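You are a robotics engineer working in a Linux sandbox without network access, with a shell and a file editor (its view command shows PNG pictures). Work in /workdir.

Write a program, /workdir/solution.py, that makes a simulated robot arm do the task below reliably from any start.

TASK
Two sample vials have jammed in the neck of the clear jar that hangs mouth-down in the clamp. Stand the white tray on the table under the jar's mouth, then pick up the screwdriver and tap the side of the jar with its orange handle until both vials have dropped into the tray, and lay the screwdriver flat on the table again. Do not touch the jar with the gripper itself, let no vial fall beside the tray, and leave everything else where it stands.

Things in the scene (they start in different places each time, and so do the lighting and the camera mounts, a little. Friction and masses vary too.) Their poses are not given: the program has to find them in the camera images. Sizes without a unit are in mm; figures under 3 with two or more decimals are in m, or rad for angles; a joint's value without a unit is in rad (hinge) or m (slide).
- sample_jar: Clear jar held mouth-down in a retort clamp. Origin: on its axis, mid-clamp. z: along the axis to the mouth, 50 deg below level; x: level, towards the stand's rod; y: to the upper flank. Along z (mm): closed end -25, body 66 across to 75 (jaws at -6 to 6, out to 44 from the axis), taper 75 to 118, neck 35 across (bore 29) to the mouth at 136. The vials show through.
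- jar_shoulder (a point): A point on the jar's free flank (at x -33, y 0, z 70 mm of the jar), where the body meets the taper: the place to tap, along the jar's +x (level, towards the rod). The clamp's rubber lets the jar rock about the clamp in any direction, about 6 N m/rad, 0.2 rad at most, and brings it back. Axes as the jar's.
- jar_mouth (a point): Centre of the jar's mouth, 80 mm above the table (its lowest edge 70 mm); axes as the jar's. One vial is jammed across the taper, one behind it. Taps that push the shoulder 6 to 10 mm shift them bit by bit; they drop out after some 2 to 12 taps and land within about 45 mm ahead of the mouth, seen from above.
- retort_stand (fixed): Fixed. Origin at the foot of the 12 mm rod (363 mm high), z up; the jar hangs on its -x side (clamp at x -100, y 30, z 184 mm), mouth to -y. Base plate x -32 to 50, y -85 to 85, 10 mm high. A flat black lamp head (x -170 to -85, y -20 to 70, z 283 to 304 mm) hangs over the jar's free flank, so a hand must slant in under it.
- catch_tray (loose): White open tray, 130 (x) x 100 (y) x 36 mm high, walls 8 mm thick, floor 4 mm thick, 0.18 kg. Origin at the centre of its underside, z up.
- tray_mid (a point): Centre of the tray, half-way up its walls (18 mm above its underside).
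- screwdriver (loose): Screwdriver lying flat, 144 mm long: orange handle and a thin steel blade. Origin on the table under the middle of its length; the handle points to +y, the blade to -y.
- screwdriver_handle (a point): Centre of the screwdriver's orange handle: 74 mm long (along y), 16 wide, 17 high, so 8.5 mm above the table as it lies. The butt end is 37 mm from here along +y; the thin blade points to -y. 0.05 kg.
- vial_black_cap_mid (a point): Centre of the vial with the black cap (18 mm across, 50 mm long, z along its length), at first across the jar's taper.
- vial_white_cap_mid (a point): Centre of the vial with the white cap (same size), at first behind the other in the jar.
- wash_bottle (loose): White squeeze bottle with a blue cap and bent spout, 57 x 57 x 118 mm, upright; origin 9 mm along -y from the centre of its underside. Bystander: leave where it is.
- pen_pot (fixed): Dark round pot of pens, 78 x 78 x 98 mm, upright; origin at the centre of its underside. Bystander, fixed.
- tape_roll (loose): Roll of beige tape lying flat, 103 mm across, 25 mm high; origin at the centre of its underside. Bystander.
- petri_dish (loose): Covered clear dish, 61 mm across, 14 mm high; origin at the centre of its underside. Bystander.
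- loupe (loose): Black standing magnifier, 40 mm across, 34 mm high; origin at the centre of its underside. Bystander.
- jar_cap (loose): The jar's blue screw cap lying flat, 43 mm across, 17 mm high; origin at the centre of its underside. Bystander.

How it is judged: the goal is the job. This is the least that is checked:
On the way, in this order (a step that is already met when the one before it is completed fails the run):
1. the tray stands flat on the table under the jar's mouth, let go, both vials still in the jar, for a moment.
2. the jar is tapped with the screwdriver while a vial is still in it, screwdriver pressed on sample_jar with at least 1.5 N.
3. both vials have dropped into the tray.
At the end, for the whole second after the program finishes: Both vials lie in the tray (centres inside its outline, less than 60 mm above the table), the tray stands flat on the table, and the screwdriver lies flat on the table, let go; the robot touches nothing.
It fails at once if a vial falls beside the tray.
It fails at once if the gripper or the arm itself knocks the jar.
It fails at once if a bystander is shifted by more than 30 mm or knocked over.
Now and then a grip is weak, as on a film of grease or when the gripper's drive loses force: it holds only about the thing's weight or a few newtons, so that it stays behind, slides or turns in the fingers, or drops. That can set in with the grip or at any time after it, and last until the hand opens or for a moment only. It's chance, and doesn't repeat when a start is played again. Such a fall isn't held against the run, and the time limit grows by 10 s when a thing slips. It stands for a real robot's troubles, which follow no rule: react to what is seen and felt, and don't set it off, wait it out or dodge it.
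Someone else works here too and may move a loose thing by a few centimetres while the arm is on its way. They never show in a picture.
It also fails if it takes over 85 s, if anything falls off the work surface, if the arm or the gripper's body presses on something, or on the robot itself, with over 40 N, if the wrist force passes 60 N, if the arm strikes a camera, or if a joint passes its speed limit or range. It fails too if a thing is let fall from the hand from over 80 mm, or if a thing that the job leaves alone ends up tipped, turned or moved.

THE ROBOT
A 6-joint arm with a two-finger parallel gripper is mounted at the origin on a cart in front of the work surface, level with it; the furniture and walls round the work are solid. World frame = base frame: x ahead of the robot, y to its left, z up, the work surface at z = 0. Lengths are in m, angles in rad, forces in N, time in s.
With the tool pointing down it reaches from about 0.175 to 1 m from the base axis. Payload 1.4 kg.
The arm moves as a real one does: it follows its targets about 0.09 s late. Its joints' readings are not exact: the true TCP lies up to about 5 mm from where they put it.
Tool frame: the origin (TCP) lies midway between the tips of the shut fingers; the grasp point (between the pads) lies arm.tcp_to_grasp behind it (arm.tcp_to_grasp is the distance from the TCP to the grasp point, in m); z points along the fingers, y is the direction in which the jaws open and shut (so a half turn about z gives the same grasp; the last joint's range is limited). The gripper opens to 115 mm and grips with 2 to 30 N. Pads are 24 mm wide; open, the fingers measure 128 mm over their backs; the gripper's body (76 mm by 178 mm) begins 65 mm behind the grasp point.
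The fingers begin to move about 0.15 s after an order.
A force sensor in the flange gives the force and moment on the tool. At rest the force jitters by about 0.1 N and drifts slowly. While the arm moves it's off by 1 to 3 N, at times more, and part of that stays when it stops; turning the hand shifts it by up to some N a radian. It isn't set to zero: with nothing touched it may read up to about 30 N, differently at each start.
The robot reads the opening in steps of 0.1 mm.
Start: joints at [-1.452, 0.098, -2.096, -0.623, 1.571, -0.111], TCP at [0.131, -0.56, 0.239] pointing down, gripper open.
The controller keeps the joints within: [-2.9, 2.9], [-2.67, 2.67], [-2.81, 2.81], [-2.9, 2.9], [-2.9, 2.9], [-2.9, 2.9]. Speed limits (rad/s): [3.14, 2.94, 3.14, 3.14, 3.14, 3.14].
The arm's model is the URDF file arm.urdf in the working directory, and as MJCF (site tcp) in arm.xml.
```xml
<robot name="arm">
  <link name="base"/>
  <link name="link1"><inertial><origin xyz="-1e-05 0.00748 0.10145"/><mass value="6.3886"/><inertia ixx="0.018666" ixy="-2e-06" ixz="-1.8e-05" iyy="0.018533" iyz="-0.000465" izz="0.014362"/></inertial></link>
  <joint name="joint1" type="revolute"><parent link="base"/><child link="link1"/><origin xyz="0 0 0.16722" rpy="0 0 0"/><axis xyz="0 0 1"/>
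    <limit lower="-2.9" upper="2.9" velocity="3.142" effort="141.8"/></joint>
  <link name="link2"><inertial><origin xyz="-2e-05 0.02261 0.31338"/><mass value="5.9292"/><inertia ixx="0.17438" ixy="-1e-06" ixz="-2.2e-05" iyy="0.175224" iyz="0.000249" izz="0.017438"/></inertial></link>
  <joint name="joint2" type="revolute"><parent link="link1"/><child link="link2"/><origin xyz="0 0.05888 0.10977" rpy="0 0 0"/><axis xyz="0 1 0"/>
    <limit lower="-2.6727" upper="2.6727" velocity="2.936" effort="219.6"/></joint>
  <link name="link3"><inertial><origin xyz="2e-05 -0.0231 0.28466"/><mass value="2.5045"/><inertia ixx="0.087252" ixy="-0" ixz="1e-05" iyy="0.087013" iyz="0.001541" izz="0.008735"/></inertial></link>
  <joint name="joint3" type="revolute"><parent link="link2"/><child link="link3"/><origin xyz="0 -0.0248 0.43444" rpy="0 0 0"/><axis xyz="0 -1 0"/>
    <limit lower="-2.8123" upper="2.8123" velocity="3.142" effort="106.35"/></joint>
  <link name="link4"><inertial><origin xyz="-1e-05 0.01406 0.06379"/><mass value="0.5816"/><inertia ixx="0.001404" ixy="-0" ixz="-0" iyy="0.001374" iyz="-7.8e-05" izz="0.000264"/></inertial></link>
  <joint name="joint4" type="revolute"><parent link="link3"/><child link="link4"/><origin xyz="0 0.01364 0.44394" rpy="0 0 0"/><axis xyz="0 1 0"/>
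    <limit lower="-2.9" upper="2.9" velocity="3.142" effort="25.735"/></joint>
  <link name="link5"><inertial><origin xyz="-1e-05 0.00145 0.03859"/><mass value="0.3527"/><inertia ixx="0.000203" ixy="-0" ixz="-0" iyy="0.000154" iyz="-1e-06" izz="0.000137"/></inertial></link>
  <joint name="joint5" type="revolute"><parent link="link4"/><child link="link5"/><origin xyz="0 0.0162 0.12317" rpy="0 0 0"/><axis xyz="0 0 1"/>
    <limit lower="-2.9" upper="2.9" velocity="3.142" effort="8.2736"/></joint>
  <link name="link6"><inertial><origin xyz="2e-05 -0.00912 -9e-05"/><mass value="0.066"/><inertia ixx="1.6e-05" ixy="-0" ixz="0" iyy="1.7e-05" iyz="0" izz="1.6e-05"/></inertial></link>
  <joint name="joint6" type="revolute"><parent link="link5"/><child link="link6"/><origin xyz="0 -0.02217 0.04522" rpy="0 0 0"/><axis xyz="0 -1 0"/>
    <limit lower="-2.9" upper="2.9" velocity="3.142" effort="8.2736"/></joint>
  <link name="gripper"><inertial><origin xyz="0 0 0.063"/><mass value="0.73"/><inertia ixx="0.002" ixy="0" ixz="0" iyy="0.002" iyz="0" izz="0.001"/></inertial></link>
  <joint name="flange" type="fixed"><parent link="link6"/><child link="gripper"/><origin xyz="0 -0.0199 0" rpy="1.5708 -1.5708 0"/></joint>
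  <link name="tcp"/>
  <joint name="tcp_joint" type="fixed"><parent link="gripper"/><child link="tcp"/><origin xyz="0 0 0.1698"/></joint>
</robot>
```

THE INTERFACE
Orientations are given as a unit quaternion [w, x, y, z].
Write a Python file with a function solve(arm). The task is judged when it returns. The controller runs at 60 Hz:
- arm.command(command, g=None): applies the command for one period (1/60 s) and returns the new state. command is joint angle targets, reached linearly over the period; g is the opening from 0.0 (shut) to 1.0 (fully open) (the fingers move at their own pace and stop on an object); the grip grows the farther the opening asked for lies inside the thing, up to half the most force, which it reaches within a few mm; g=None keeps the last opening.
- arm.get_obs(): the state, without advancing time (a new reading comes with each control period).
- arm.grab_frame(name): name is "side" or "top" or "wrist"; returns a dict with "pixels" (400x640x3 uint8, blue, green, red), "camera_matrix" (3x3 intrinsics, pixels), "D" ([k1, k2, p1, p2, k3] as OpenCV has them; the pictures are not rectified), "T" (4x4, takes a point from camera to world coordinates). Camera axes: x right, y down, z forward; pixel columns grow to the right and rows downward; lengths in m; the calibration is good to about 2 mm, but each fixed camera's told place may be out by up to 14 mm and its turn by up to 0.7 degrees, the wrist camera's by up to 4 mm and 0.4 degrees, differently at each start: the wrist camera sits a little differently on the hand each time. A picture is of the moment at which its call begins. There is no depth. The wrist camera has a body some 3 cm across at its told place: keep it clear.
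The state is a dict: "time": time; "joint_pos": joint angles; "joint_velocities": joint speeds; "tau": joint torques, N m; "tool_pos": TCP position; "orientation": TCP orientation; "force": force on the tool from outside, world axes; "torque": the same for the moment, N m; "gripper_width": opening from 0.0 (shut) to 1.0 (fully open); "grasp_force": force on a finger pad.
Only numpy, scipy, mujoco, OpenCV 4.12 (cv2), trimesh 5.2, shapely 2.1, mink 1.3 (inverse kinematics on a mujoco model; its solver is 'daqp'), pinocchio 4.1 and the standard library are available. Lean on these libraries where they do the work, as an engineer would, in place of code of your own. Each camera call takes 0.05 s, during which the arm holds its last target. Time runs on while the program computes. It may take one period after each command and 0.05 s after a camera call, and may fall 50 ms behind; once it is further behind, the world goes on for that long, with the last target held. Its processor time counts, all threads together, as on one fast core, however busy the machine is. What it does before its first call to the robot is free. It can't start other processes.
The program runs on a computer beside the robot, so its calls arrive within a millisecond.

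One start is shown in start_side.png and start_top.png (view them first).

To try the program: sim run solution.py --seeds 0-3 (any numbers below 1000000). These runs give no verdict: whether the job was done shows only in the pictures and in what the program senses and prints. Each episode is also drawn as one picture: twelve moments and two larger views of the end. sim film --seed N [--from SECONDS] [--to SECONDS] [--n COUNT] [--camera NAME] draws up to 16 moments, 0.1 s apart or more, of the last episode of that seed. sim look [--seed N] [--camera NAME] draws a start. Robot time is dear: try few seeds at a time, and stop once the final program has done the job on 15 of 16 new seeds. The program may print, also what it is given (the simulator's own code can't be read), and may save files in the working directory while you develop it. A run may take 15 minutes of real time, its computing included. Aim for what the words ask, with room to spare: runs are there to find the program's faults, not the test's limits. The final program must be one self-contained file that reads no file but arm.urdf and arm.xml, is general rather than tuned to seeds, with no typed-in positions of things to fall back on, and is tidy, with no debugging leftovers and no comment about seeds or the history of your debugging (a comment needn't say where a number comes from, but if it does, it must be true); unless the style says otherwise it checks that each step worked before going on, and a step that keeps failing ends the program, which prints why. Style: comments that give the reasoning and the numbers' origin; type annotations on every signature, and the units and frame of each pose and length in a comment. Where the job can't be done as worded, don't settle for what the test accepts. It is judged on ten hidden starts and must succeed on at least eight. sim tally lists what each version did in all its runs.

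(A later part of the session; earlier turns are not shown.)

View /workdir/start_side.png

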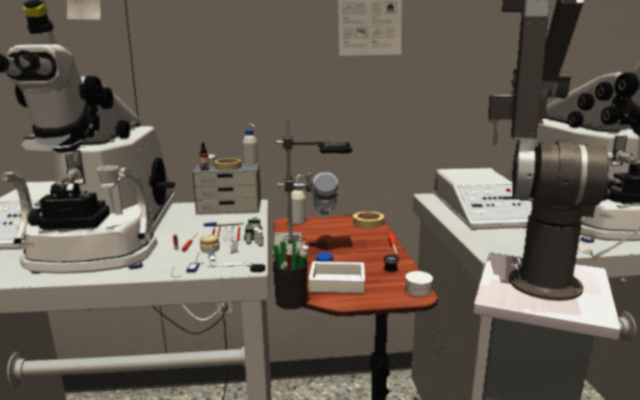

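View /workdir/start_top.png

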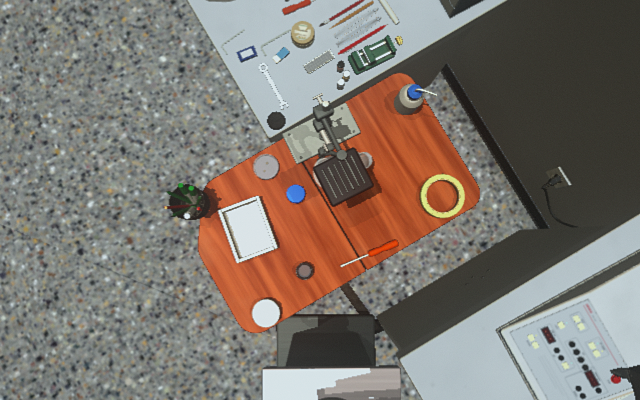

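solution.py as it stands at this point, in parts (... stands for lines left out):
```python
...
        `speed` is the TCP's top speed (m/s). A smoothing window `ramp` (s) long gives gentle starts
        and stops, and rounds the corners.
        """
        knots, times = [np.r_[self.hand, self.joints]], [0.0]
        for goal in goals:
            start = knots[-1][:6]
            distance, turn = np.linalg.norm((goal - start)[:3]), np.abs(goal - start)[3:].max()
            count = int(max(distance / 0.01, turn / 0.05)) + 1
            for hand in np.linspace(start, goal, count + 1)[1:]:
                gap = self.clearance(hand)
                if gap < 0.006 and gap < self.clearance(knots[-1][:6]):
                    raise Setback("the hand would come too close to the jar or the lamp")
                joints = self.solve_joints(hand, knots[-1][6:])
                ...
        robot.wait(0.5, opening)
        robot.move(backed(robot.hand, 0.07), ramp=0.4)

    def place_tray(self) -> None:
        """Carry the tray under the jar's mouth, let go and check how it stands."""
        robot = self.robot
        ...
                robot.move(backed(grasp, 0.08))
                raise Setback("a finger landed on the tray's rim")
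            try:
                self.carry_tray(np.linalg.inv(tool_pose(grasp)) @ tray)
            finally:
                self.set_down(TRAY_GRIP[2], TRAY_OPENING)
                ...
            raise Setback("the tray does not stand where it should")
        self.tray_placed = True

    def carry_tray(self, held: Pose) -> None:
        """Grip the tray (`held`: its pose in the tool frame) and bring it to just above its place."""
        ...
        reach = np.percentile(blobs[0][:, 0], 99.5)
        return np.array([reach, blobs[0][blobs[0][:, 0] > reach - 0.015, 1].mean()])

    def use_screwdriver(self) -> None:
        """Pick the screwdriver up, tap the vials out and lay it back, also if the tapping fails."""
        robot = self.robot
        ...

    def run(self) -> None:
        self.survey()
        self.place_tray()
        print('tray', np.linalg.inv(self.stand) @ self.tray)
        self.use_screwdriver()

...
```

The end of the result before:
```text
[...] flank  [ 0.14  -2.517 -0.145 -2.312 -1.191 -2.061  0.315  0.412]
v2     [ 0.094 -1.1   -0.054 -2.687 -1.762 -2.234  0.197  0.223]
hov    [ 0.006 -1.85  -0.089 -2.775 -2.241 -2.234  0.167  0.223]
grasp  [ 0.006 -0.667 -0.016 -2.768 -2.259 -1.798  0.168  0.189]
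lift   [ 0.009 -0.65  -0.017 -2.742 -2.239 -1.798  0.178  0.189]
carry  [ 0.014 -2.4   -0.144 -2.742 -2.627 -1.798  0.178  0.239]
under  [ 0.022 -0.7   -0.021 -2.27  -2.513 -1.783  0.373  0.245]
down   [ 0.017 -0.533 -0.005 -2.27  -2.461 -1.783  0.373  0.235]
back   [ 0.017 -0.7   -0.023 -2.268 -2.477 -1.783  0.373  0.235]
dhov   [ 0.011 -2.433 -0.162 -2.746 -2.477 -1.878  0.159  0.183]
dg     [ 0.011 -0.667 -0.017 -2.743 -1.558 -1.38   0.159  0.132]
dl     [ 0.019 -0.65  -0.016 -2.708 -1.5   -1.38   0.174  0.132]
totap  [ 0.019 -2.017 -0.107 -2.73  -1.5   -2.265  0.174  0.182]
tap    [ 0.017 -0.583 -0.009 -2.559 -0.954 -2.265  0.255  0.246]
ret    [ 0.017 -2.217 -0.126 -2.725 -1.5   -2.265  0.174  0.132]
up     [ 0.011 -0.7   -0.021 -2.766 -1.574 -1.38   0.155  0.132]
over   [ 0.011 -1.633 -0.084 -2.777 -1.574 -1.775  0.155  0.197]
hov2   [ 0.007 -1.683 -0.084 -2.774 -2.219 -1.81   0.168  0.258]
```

```bash
cd /workdir; python - <<'E'
s=open('part2.py').read()
s=s.replace('''        knots, times = [np.r_[self.hand, self.joints]], [0.0]
        for goal in goals:
''','''        # Keep 18 mm off the stand, or as far as the two ends allow, but never close in below 6 mm.
        margin = np.clip(min(self.clearance(self.hand), self.clearance(goals[-1])) - 0.005, 0.006, 0.018)
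        knots, times = [np.r_[self.hand, self.joints]], [0.0]
        for goal in goals:
''').replace("gap < 0.006 and","gap < margin and")
open('part2.py','w').write(s)
E
cat > rec.py <<'E'


import pickle, zlib, sys as _sys
_solve=solve
class _Rec:
    def __init__(s,a): s.a=a; s.log=[]; s.fr=[]; s.tcp_to_grasp=a.tcp_to_grasp; s.ev=[]
    def get_obs(s): return s.a.get_obs()
    def command(s,q,g=None):
        o=s.a.command(q,g); s.log.append(o); return o
    def grab_frame(s,n):
        f=s.a.grab_frame(n); s.fr.append((n,s.log[-1] if s.log else None,f,_sys._getframe(2).f_code.co_name)); return f
def solve(arm):
    np.set_printoptions(precision=4,suppress=True)
    r=_Rec(arm); tag=zlib.crc32(arm.get_obs()['force'].tobytes())%10000; print('tag',tag); jobs=[]
    for n in ('survey','place_tray','carry_tray','set_down','use_screwdriver','tap_out','overview'):
        def wrap(f,n):
            def g(self,*a,**k):
                jobs.append(self); r.ev.append((n,self.robot.state['time'])); return f(self,*a,**k)
            return g
        setattr(Job,n,wrap(getattr(Job,n),n))
    try: _solve(r)
    finally:
        print(' '.join('%s@%.1f'%e for e in r.ev))
        pickle.dump(dict(log=r.log,fr=r.fr,ev=r.ev,stand=jobs[-1].stand if jobs else None),open(f'd/r_{tag}.pkl','wb'))
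E
cat > mk.sh <<'E'
cat part1.py part2.py > solution.py; cat solution.py rec.py > dev.py
E
sh mk.sh; python t2.py | grep -v 'ok$' | head -8; sim run dev.py --seeds 0
```

```text
91 hov the hand would come too close to the jar or the lamp FAIL the hand has no free way past the jar and the lamp [0.43 0.24 0.07 0.91 0.23 0.  ] [0.689 0.011] 0.4537856055185257
flank  [ 0.14  -2.517 -0.147 -2.312 -1.191 -2.061  0.315  0.412]
v2     [ 0.094 -1.1   -0.051 -2.687 -1.762 -2.234  0.197  0.223]
hov    [ 0.011 -1.85  -0.071 -2.775 -2.219 -2.234  0.167  0.223]
grasp  [ 0.006 -0.667 -0.016 -2.768 -2.259 -1.798  0.168  0.189]
lift   [ 0.009 -0.65  -0.016 -2.742 -2.239 -1.798  0.178  0.189]
carry  [ 0.014 -2.4   -0.128 -2.742 -2.627 -1.798  0.178  0.239]
under  [ 0.022 -0.7   -0.02  -2.27  -2.513 -1.783  0.373  0.245]
seed 0: ran (46.97 s, 0.2 s of it while the program computed)
  peaks (forces smoothed over 0.04 s; joint_speed as a share of its limit): {'wrist_N': 21.21, 'joint_speed': 0.67}
  printed:
    tag 2581
    tray [[ 1.     -0.0029 -0.0013 -0.1102]
     [ 0.0029  1.     -0.0006 -0.0827]
     [ 0.0013  0.0006  1.      0.0008]
     [ 0.      0.      0.      1.    ]]
    butt [ 0.0545 -0.001 ] 0.01687632493483927
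    butt [ 0.054  -0.0012]
    contact True 3.8323066337926255 0.0027149789836966886
    butt [ 0.054  -0.0012] 0.01687632493483927
    butt [ 0.054  -0.0012] 0.01687632493483927
    butt [ 0.054  -0.0012] 0.01687632493483927
    butt [ 0.054  -0.0012] 0.01687632493483927
    butt [ 0.054  -0.0012] 0.01687632493483927
    butt [ 0.054  -0.0012] 0.01687632493483927
    butt [ 0.054  -0.0012] 0.01687632493483927
    butt [ 0.054  -0.0012] 0.01687632493483927
    butt [ 0.054  -0.0012] 0.01687632493483927
    butt [ 0.054  -0.0012] 0.01687632493483927
    butt [ 0.054  -0.0012] 0.01687632493483927
    butt [ 0.054  -0.0012] 0.01687632493483927
    survey@0.0 place_tray@4.2 carry_tray@8.5 set_down@14.4 use_screwdriver@16.7 tap_out@23.1 set_down@42.3
seed 0 drawn, picture: /workdir/pics/film_7_0.png
1 run
```

View /workdir/pics/film_7_0.png

```bash
cd /workdir; cat > sheet.py <<'E'
import sys,pickle,cv2,numpy as np
D=pickle.load(open(f'd/r_{sys.argv[1]}.pkl','rb')); fr=D['fr'][2:]
if len(sys.argv)>2: fr=fr[int(sys.argv[2]):int(sys.argv[3])]
ims=[]
for n,o,f,w in fr:
    im=cv2.resize(f['pixels'],(480,300),interpolation=cv2.INTER_AREA); cv2.putText(im,'%.1f %s'%(o['time'],w),(5,20),0,.6,(0,255,255),2); ims.append(im)
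while len(ims)%4: ims.append(ims[0]*0)
cv2.imwrite('a.png',np.vstack([np.hstack(ims[i:i+4]) for i in range(0,len(ims),4)]))
E
python sheet.py 2581; python -c "
import pickle,numpy as np
np.set_printoptions(precision=2,suppress=True,linewidth=150)
D=pickle.load(open('d/r_2581.pkl','rb'));S=D['stand']
for i,o in enumerate(D['log']):
    t=o['time']
    if (8<t<10.5 and i%6==0) or (14.3<t<16 and i%4==0) or (20.3<t<23.3 and i%4==0) or (26<t<30.5 and i%3==0):
        print(round(t,2),(o['tool_pos']-S[:3,3])@S[:3,:3]*1000,o['force']@S[:3,:3],o['torque']@S[:3,:3],round(o['gripper_width']*115,1),round(o['grasp_force'],1))
"
```

View /workdir/a.png

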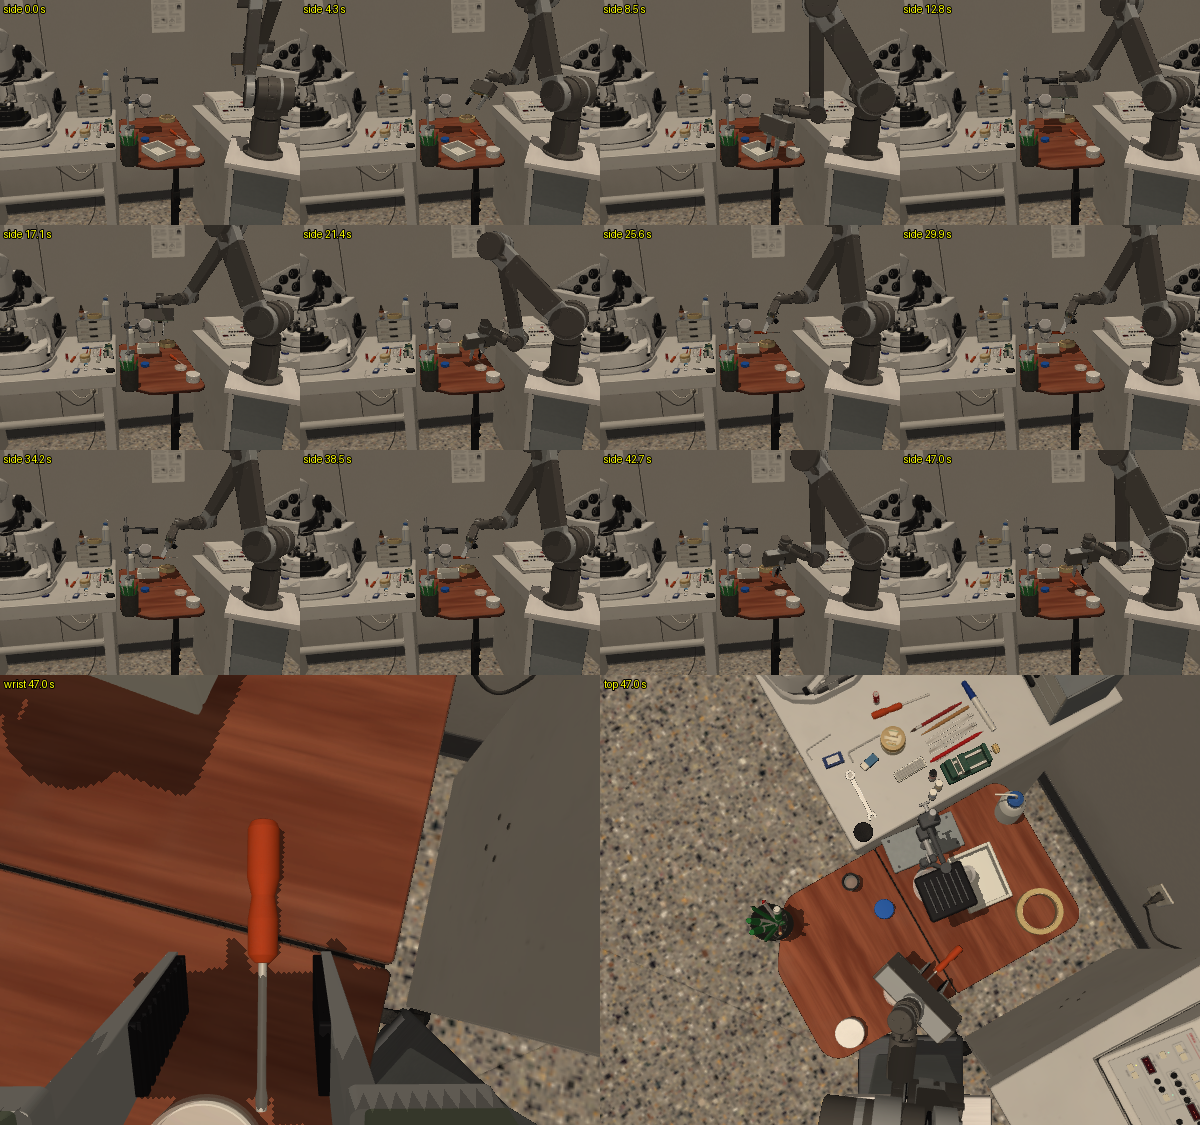

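```text
8.06 [-212.71  323.24   36.8 ] [ -6.16  -3.59 -10.19] [-0.31  0.32  0.08] 45.0 0.0
8.16 [-211.85  324.06   30.6 ] [-6.83 -3.79 -9.9 ] [-0.31  0.32  0.07] 45.0 0.0
8.26 [-210.51  324.82   25.19] [-6.22 -4.05 -9.66] [-0.31  0.33  0.07] 45.0 0.0
8.36 [-209.2   325.55   19.74] [-6.97 -4.47 -9.74] [-0.31  0.33  0.08] 45.0 0.0
8.46 [-208.75  326.14   14.92] [-6.4  -3.58 -9.86] [-0.31  0.32  0.08] 45.0 0.0
8.56 [-208.82  326.3    13.7 ] [-6.37 -3.61 -9.64] [-0.3   0.32  0.08] 45.0 0.0
8.66 [-208.18  326.21   14.68] [ -6.95  -4.   -10.19] [-0.31  0.32  0.08] 43.1 0.0
8.76 [-207.72  326.14   15.4 ] [-6.16 -3.59 -9.97] [-0.31  0.32  0.08] 30.3 0.0
8.86 [-207.67  326.13   15.5 ] [ -6.48  -3.73 -10.19] [-0.3   0.33  0.08] 14.8 0.0
8.96 [-207.7   326.2    15.58] [-6.26 -3.   -9.62] [-0.26  0.21  0.2 ] 8.0 15.0
9.06 [-207.7   326.2    15.58] [-6.43 -2.82 -9.81] [-0.26  0.19  0.2 ] 8.0 15.0
9.16 [-207.7   326.2    15.58] [-6.33 -2.92 -9.78] [-0.26  0.21  0.2 ] 8.0 15.0
9.26 [-207.74  326.17   15.6 ] [-5.82 -3.48 -9.94] [-0.35  0.07  0.18] 8.0 15.0
9.36 [-208.59  326.27   16.38] [ -5.1   -3.42 -11.28] [-0.34  0.15  0.09] 7.9 15.0
9.46 [-210.12  326.48   21.52] [ -6.79  -4.09 -12.22] [-0.31  0.51  0.08] 7.9 15.0
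9.56 [-210.08  326.47   33.52] [ -6.44  -3.79 -12.37] [-0.29  0.49  0.08] 7.9 15.0
9.66 [-209.05  326.33   48.77] [ -6.5   -4.67 -11.25] [-0.3   0.48  0.08] 7.9 15.0
9.76 [-207.83  326.16   61.29] [ -6.37  -3.91 -11.15] [-0.29  0.46  0.07] 7.9 15.0
9.86 [-207.31  326.09   66.83] [ -6.77  -3.44 -11.16] [-0.28  0.46  0.07] 7.9 15.0
9.96 [-208.1   326.2    66.02] [ -6.83  -4.06 -11.61] [-0.3   0.47  0.08] 7.9 15.0
10.06 [-209.13  326.34   64.07] [ -5.96  -3.07 -11.64] [-0.28  0.48  0.08] 7.9 15.0
10.21 [-209.45  326.39   63.43] [ -6.03  -3.36 -11.53] [-0.28  0.46  0.07] 7.9 15.0
10.31 [-209.4   326.37   63.48] [ -6.19  -3.49 -11.49] [-0.26  0.45  0.08] 7.9 15.0
10.41 [-209.31  324.69   63.91] [ -6.49  -2.46 -11.42] [-0.23  0.44  0.09] 7.9 15.0
14.36 [-173.16 -104.83   24.44] [ -2.74  -8.77 -12.01] [-0.59  0.09  0.11] 7.9 15.0
14.43 [-172.83 -105.08   25.03] [ -2.73  -9.3  -11.8 ] [-0.63  0.1   0.11] 7.9 15.0
14.49 [-172.79 -105.12   25.12] [ -2.58  -9.16 -11.82] [-0.63  0.09  0.12] 7.9 15.0
14.56 [-172.79 -105.13   25.12] [ -2.85  -9.4  -11.56] [-0.63  0.1   0.12] 7.9 15.0
14.62 [-172.79 -105.12   25.12] [ -2.82  -9.36 -11.94] [-0.63  0.09  0.12] 7.9 15.0
14.69 [-172.79 -105.12   25.12] [ -2.79  -9.15 -11.87] [-0.63  0.1   0.12] 7.9 15.0
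14.76 [-172.68 -105.25   25.2 ] [ -2.76  -9.21 -11.96] [-0.63  0.1   0.12] 7.9 15.0
14.82 [-172.48 -105.47   24.96] [ -2.69  -8.98 -11.47] [-0.62  0.09  0.11] 7.9 15.0
14.89 [-172.45 -105.5    23.87] [ -2.68  -9.19 -11.4 ] [-0.62  0.09  0.11] 7.9 15.0
14.96 [-172.59 -105.34   22.22] [ -2.71  -8.47 -11.47] [-0.6   0.09  0.11] 7.9 15.0
15.03 [-172.77 -105.13   20.49] [ -2.88  -8.71 -11.69] [-0.59  0.09  0.11] 7.9 15.0
15.09 [-172.88 -105.     18.95] [ -2.99  -8.3  -11.14] [-0.6   0.1   0.11] 7.9 15.0
15.16 [-172.9  -104.97   17.65] [ -3.22  -8.57 -11.73] [-0.61  0.11  0.12] 7.9 15.0
15.22 [-172.87 -105.01   16.48] [ -3.24  -8.65 -10.57] [-0.58  0.13  0.14] 7.9 15.0
15.29 [-172.73 -105.17   15.8 ] [-13.78  -0.82  10.73] [1.68 1.87 0.64] 7.9 15.0
15.36 [-172.73 -105.26   15.72] [-10.01  -3.25   2.31] [0.97 1.22 0.5 ] 7.9 15.0
15.43 [-172.63 -105.3    15.79] [ -3.04  -8.4  -10.2 ] [-0.46  0.06  0.19] 7.9 15.0
15.49 [-172.58 -105.36   15.85] [-2.86 -8.93 -9.83] [-0.5  -0.    0.11] 9.8 0.0
15.56 [-172.53 -105.41   15.89] [-3.   -9.17 -9.75] [-0.5  -0.01  0.11] 17.8 0.0
15.62 [-172.59 -105.35   15.84] [-2.31 -8.88 -9.96] [-0.51 -0.01  0.11] 27.7 0.0
15.69 [-172.64 -105.29   15.8 ] [ -2.56  -8.95 -10.07] [-0.5  -0.02  0.11] 38.2 0.0
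15.76 [-172.67 -105.25   15.77] [-2.05 -8.98 -9.86] [-0.5  -0.02  0.11] 43.3 0.0
15.82 [-172.69 -105.26   15.83] [ -2.49  -8.88 -10.2 ] [-0.5  -0.02  0.11] 44.5 0.0
15.89 [-172.68 -105.3    15.97] [-2.43 -8.78 -9.97] [-0.5  -0.01  0.11] 44.9 0.0
15.96 [-172.76 -105.27   16.2 ] [ -2.36  -8.52 -10.13] [-0.49 -0.02  0.11] 44.9 0.0
20.31 [-262.     83.79   49.09] [  1.15   4.49 -10.92] [0.47 0.21 0.07] 46.1 0.0
20.38 [-261.26   81.61   43.95] [  1.22   3.67 -11.12] [0.47 0.21 0.08] 46.1 0.0
20.44 [-260.74   79.55   38.76] [  1.45   4.45 -10.85] [0.47 0.19 0.08] 46.1 0.0
20.51 [-260.23   77.57   34.18] [  0.83   4.15 -11.38] [0.48 0.2  0.08] 46.1 0.0
20.57 [-259.54   75.54   30.17] [  1.07   4.26 -10.91] [0.49 0.21 0.07] 46.1 0.0
20.64 [-258.66   73.44   26.43] [  1.16   3.41 -11.49] [0.47 0.2  0.08] 46.1 0.0
20.71 [-257.69   71.29   22.69] [  1.25   4.45 -11.66] [0.49 0.2  0.08] 46.1 0.0
20.77 [-256.76   69.17   18.84] [  0.56   4.22 -10.98] [0.49 0.2  0.09] 46.1 0.0
20.84 [-256.02   67.26   15.  ] [  0.89   3.68 -11.08] [0.46 0.2  0.07] 46.1 0.0
20.91 [-255.7    66.06   11.99] [  0.81   4.03 -12.15] [0.49 0.22 0.08] 46.1 0.0
20.98 [-255.74   65.73   10.8 ] [  1.15   4.12 -11.51] [0.49 0.2  0.08] 46.1 0.0
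21.04 [-255.61   65.65   11.14] [  0.72   4.28 -11.12] [0.48 0.2  0.07] 46.1 0.0
21.11 [-255.39   65.52   11.76] [  1.11   4.   -10.82] [0.48 0.21 0.08] 46.1 0.0
21.18 [-255.25   65.44   12.23] [  0.72   4.27 -10.83] [0.48 0.21 0.07] 46.1 0.0
21.24 [-255.19   65.4    12.42] [  0.92   4.19 -10.89] [0.48 0.21 0.08] 46.1 0.0
21.31 [-255.14   65.36   12.54] [  0.76   4.55 -11.13] [0.48 0.2  0.08] 46.1 0.0
21.38 [-255.28   65.45   11.92] [  0.95   4.32 -10.34] [0.48 0.19 0.08] 46.1 0.0
21.44 [-255.41   65.53   10.47] [  0.97   4.76 -11.  ] [0.49 0.2  0.08] 46.1 0.0
21.51 [-255.47   65.58    8.71] [  1.07   4.65 -11.55] [0.49 0.2  0.08] 46.1 0.0
21.57 [-255.52   65.61    7.06] [  1.37   4.27 -11.41] [0.48 0.21 0.07] 46.1 0.0
21.64 [-255.45   65.55    5.95] [-0.7   5.95 -5.17] [0.39 0.35 0.02] 46.1 3.3
21.71 [-255.37   65.43    5.66] [-3.71  9.42  3.  ] [ 0.48  0.64 -0.08] 46.1 7.3
21.77 [-255.4    65.45    5.65] [-2.73  8.67  0.68] [ 0.51  0.57 -0.05] 46.1 6.0
21.84 [-255.45   65.5     5.85] [-0.37  6.43 -5.15] [0.51 0.33 0.02] 46.1 2.9
21.91 [-255.41   65.52    6.22] [ 0.35  4.48 -9.62] [0.49 0.29 0.05] 46.1 0.5
21.98 [-255.26   65.45    6.49] [  0.94   4.25 -10.75] [0.48 0.21 0.07] 46.1 0.0
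22.04 [-255.26   65.45    6.49] [  0.89   4.31 -11.03] [0.49 0.21 0.08] 40.6 0.0
22.11 [-255.29   65.47    6.43] [  1.03   4.21 -11.05] [0.49 0.2  0.07] 31.3 0.0
22.18 [-255.38   65.53    6.4 ] [  0.84   4.27 -10.85] [0.48 0.2  0.08] 21.1 0.1
22.24 [-255.45   65.62    6.39] [  1.05   4.38 -11.5 ] [0.52 0.2  0.07] 16.9 15.0
22.31 [-255.52   65.67    6.44] [  0.96   4.32 -11.71] [0.53 0.22 0.08] 16.9 15.0
22.38 [-255.5    65.71    6.53] [  1.3    4.46 -11.57] [0.53 0.22 0.08] 16.9 15.0
22.44 [-255.46   65.74    6.63] [  1.23   4.44 -11.71] [0.53 0.22 0.08] 16.9 15.0
22.51 [-255.51   65.79    6.83] [  1.2    4.57 -11.66] [0.54 0.22 0.08] 16.9 15.0
22.57 [-255.77   65.96    7.91] [  0.93   4.35 -11.92] [0.53 0.22 0.08] 16.9 15.0
22.64 [-256.13   66.18   11.42] [  0.19   3.99 -12.6 ] [0.54 0.24 0.08] 16.9 15.0
22.71 [-256.3    66.28   18.33] [  1.61   3.92 -12.34] [0.54 0.22 0.07] 16.9 15.0
22.77 [-256.18   66.21   28.06] [  0.86   3.63 -12.48] [0.53 0.22 0.07] 16.9 15.0
22.84 [-255.78   65.96   38.98] [  1.69   4.08 -11.82] [0.5  0.22 0.06] 16.9 15.0
22.91 [-255.2    65.63   49.05] [  0.58   4.27 -10.61] [0.5  0.22 0.06] 16.9 15.0
22.98 [-254.59   65.32   56.41] [  0.43   4.29 -11.38] [0.49 0.22 0.07] 16.9 15.0
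23.04 [-254.22   65.13   59.86] [  0.8    3.72 -11.17] [0.5  0.23 0.06] 16.9 15.0
23.11 [-254.48   65.29   59.5 ] [  0.63   4.03 -11.57] [0.51 0.24 0.07] 16.9 15.0
23.18 [-255.3    65.79   57.59] [  0.48   4.76 -12.29] [0.54 0.24 0.08] 16.9 15.0
23.24 [-256.03   66.22   55.9 ] [  0.63   4.26 -11.32] [0.52 0.22 0.07] 16.9 15.0
26.01 [-196.67  -13.82  133.45] [-5.65  1.99 -8.97] [-0.46  0.52  0.16] 16.9 15.0
26.06 [-196.05  -13.64  133.19] [-5.75  1.99 -8.84] [-0.46  0.52  0.18] 16.9 15.0
26.11 [-195.44  -13.46  132.96] [-5.35  1.63 -9.04] [-0.47  0.52  0.16] 16.9 15.0
26.16 [-194.82  -13.32  132.81] [ -5.61   1.34 -10.09] [-0.48  0.54  0.16] 16.9 15.0
26.21 [-194.19  -13.22  132.73] [-5.95  1.69 -9.94] [-0.49  0.54  0.17] 16.9 15.0
26.26 [-193.56  -13.17  132.7 ] [-5.75  1.88 -9.79] [-0.48  0.53  0.17] 16.9 15.0
26.31 [-192.93  -13.14  132.7 ] [ -5.72   1.71 -10.12] [-0.49  0.54  0.17] 16.9 15.0
26.36 [-192.31  -13.12  132.71] [-5.89  1.66 -9.86] [-0.49  0.54  0.17] 16.9 15.0
26.41 [-191.69  -13.1   132.71] [-6.02  1.83 -9.79] [-0.48  0.54  0.17] 16.9 15.0
26.46 [-191.09  -13.09  132.71] [-5.92  1.86 -9.55] [-0.48  0.54  0.16] 16.9 15.0
26.51 [-190.49  -13.09  132.7 ] [-5.82  1.98 -9.42] [-0.47  0.53  0.17] 16.9 15.0
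26.56 [-189.89  -13.08  132.69] [-5.55  2.33 -9.73] [-0.47  0.53  0.17] 16.9 15.0
26.61 [-189.29  -13.08  132.69] [-5.87  1.71 -9.55] [-0.49  0.54  0.17] 16.9 15.0
26.66 [-188.69  -13.08  132.69] [-5.72  2.38 -9.44] [-0.49  0.54  0.18] 16.9 15.0
26.71 [-188.1   -13.09  132.68] [-5.74  2.   -9.99] [-0.48  0.54  0.18] 16.9 15.0
26.76 [-187.5   -13.09  132.68] [ -5.79   1.44 -10.06] [-0.48  0.53  0.16] 16.9 15.0
26.81 [-186.9   -13.09  132.68] [-5.79  1.6  -9.71] [-0.48  0.53  0.16] 16.9 15.0
26.86 [-186.3   -13.09  132.68] [-6.16  1.86 -9.69] [-0.49  0.53  0.16] 16.9 15.0
26.91 [-185.7   -13.09  132.68] [-5.71  2.18 -9.85] [-0.48  0.53  0.17] 16.9 15.0
26.96 [-185.1   -13.08  132.68] [-5.88  2.09 -9.5 ] [-0.47  0.55  0.17] 16.9 15.0
27.01 [-184.5   -13.08  132.67] [-5.6   1.83 -9.48] [-0.47  0.54  0.17] 16.9 15.0
27.06 [-183.91  -13.08  132.66] [ -5.64   1.77 -10.18] [-0.51  0.57  0.18] 16.9 15.0
27.11 [-183.4   -13.07  132.58] [ -6.07   1.55 -10.29] [-0.59  0.74  0.2 ] 16.9 15.0
27.16 [-182.96  -13.07  132.44] [ -7.43   0.95 -10.29] [-0.65  0.88  0.23] 16.9 15.0
27.21 [-182.55  -13.1   132.28] [ -8.55   0.97 -10.56] [-0.74  1.02  0.27] 16.9 15.0
27.26 [-182.14  -13.15  132.14] [ -8.66   0.42 -11.08] [-0.83  1.18  0.28] 16.9 15.0
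27.31 [-181.9   -13.22  132.03] [ -9.1    0.06 -11.11] [-0.82  1.19  0.3 ] 16.9 15.0
27.36 [-181.9   -13.22  132.03] [ -9.24   0.19 -11.  ] [-0.83  1.21  0.3 ] 16.9 15.0
27.41 [-181.91  -13.21  132.03] [ -9.3   -0.04 -10.75] [-0.83  1.21  0.29] 16.9 15.0
27.46 [-181.9   -13.21  132.03] [ -9.43  -0.16 -11.3 ] [-0.89  1.27  0.28] 16.9 15.0
27.51 [-181.91  -13.17  132.01] [ -8.98  -0.07 -11.04] [-0.92  1.3   0.26] 16.9 15.0
27.56 [-181.93  -13.1   132.01] [ -9.47  -0.53 -11.37] [-0.94  1.32  0.25] 16.9 15.0
27.61 [-181.97  -13.03  132.05] [ -9.53  -0.39 -11.44] [-0.98  1.34  0.23] 16.9 15.0
27.66 [-182.26  -13.07  132.2 ] [ -8.42   0.3  -11.27] [-0.89  1.21  0.24] 16.9 15.0
27.71 [-183.52  -13.02  132.57] [-5.57  2.04 -9.5 ] [-0.52  0.6   0.17] 16.9 15.0
27.76 [-186.61  -12.94  132.84] [-4.96  2.33 -9.61] [-0.48  0.51  0.14] 16.9 15.0
27.81 [-190.68  -12.69  132.92] [-5.3   2.04 -9.29] [-0.47  0.55  0.17] 16.9 15.0
27.86 [-193.59  -12.36  133.22] [-5.82  2.23 -9.55] [-0.46  0.55  0.18] 16.9 15.0
27.91 [-194.73  -12.36  133.62] [-5.33  1.96 -9.53] [-0.46  0.54  0.18] 16.9 15.0
27.96 [-194.84  -12.62  133.8 ] [-5.48  2.   -9.76] [-0.48  0.53  0.17] 16.9 15.0
28.01 [-194.76  -12.82  133.83] [-5.52  1.96 -9.49] [-0.46  0.51  0.16] 16.9 15.0
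28.06 [-194.67  -13.02  133.74] [-5.01  1.96 -9.33] [-0.48  0.52  0.16] 16.9 15.0
28.11 [-194.63  -13.12  133.54] [-5.29  2.13 -9.64] [-0.47  0.52  0.16] 16.9 15.0
28.21 [-194.71  -13.09  133.04] [-5.14  2.46 -9.81] [-0.48  0.53  0.17] 16.9 15.0
28.26 [-194.75  -13.05  132.86] [-5.46  2.52 -9.96] [-0.47  0.53  0.16] 16.9 15.0
28.31 [-194.55  -13.04  132.71] [-5.93  2.07 -9.57] [-0.47  0.55  0.18] 16.9 15.0
28.36 [-192.96  -12.97  132.65] [-6.18  2.24 -9.32] [-0.49  0.58  0.19] 16.9 15.0
28.41 [-189.09  -13.16  132.96] [-6.52  1.8  -9.32] [-0.47  0.56  0.19] 16.9 15.0
28.46 [-184.01  -13.51  133.16] [-6.19  2.08 -9.93] [-0.49  0.52  0.16] 16.9 15.0
28.51 [-180.3   -14.01  132.18] [-12.55  -1.65 -11.57] [-1.13  1.74  0.37] 16.9 15.0
28.56 [-178.33  -14.07  131.06] [-14.71  -1.95 -11.03] [-1.07  1.92  0.55] 16.9 15.0
28.61 [-177.74  -13.88  130.41] [-14.68  -0.72  -9.5 ] [-0.78  1.71  0.7 ] 16.9 15.0
28.66 [-177.72  -13.8   130.36] [-14.48  -1.15  -8.72] [-0.82  1.72  0.66] 16.9 15.0
28.71 [-178.19  -13.75  130.46] [-13.    -0.12  -8.75] [-0.71  1.52  0.62] 16.9 15.0
28.76 [-179.91  -13.7   130.92] [-9.65  1.99 -6.82] [-0.27  0.84  0.57] 16.9 15.0
28.81 [-183.41  -13.47  131.29] [-5.59  2.11 -9.39] [-0.45  0.55  0.21] 16.9 15.0
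28.86 [-188.03  -13.06  131.52] [-5.77  1.81 -9.37] [-0.48  0.54  0.16] 16.9 15.0
28.91 [-192.05  -12.58  131.91] [-5.83  2.07 -9.49] [-0.47  0.57  0.18] 16.9 15.0
28.96 [-194.14  -12.37  132.53] [-5.64  2.26 -9.39] [-0.47  0.56  0.18] 16.9 15.0
29.01 [-194.61  -12.6   133.09] [-5.05  2.03 -9.29] [-0.46  0.53  0.16] 16.9 15.0
29.06 [-194.56  -12.81  133.22] [-5.27  2.39 -9.73] [-0.48  0.54  0.17] 16.9 15.0
29.11 [-194.46  -12.97  133.3 ] [-5.42  1.8  -9.53] [-0.48  0.53  0.16] 16.9 15.0
29.16 [-194.41  -13.07  133.28] [-5.07  1.46 -9.4 ] [-0.48  0.53  0.16] 16.9 15.0
29.26 [-194.46  -13.03  133.02] [-5.33  2.09 -9.81] [-0.48  0.53  0.16] 16.9 15.0
29.31 [-194.49  -13.01  132.91] [-5.25  1.95 -9.58] [-0.48  0.53  0.15] 16.9 15.0
29.36 [-194.46  -13.03  132.81] [-5.49  1.72 -9.62] [-0.48  0.54  0.16] 16.9 15.0
29.41 [-193.62  -13.06  132.67] [-6.33  1.66 -9.52] [-0.49  0.58  0.18] 16.9 15.0
29.46 [-190.55  -13.22  132.88] [-6.22  2.52 -9.7 ] [-0.48  0.57  0.18] 16.9 15.0
29.51 [-185.78  -13.56  133.14] [-5.98  3.04 -9.72] [-0.47  0.54  0.18] 16.9 15.0
29.56 [-181.38  -14.04  132.6 ] [-10.29  -0.26 -11.88] [-1.01  1.48  0.31] 16.9 15.0
29.61 [-178.84  -14.25  131.4 ] [-13.62  -1.39 -12.31] [-1.19  1.96  0.47] 16.9 15.0
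29.66 [-177.89  -14.12  130.57] [-14.36  -1.6   -9.97] [-0.89  1.76  0.62] 16.9 15.0
29.71 [-177.78  -13.99  130.34] [-14.5   -1.29  -9.22] [-0.83  1.72  0.64] 16.9 15.0
29.76 [-178.    -13.91  130.37] [-13.78  -0.45  -8.89] [-0.81  1.64  0.6 ] 16.9 15.0
29.81 [-179.23  -13.96  130.74] [-10.85   1.44  -7.88] [-0.49  1.14  0.58] 16.9 15.0
29.86 [-182.13  -13.75  131.2 ] [-6.64  2.2  -8.43] [-0.37  0.64  0.34] 16.9 15.0
29.91 [-186.51  -13.36  131.46] [ -4.63   1.96 -10.34] [-0.48  0.51  0.16] 16.9 15.0
29.96 [-190.95  -12.85  131.74] [-5.29  2.51 -9.74] [-0.47  0.55  0.19] 16.9 15.0
30.01 [-193.71  -12.47  132.3 ] [-5.33  2.07 -9.94] [-0.48  0.56  0.19] 16.9 15.0
30.06 [-194.61  -12.54  132.92] [-5.43  1.76 -9.42] [-0.47  0.54  0.17] 16.9 15.0
30.11 [-194.6   -12.8   133.21] [-5.27  1.52 -9.62] [-0.48  0.51  0.15] 16.9 15.0
30.16 [-194.51  -12.98  133.29] [-4.84  1.83 -9.4 ] [-0.48  0.52  0.14] 16.9 15.0
30.21 [-194.45  -13.1   133.3 ] [-5.1   1.79 -9.58] [-0.47  0.51  0.15] 16.9 15.0
30.26 [-194.44  -13.13  133.21] [-4.89  2.3  -9.51] [-0.47  0.52  0.15] 16.9 15.0
30.36 [-194.51  -13.06  132.95] [-5.08  1.79 -9.76] [-0.47  0.52  0.15] 16.9 15.0
30.41 [-194.51  -13.05  132.86] [-4.86  1.82 -9.67] [-0.47  0.52  0.15] 16.9 15.0
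30.46 [-194.11  -13.07  132.71] [-5.67  1.64 -9.61] [-0.48  0.55  0.17] 16.9 15.0
```

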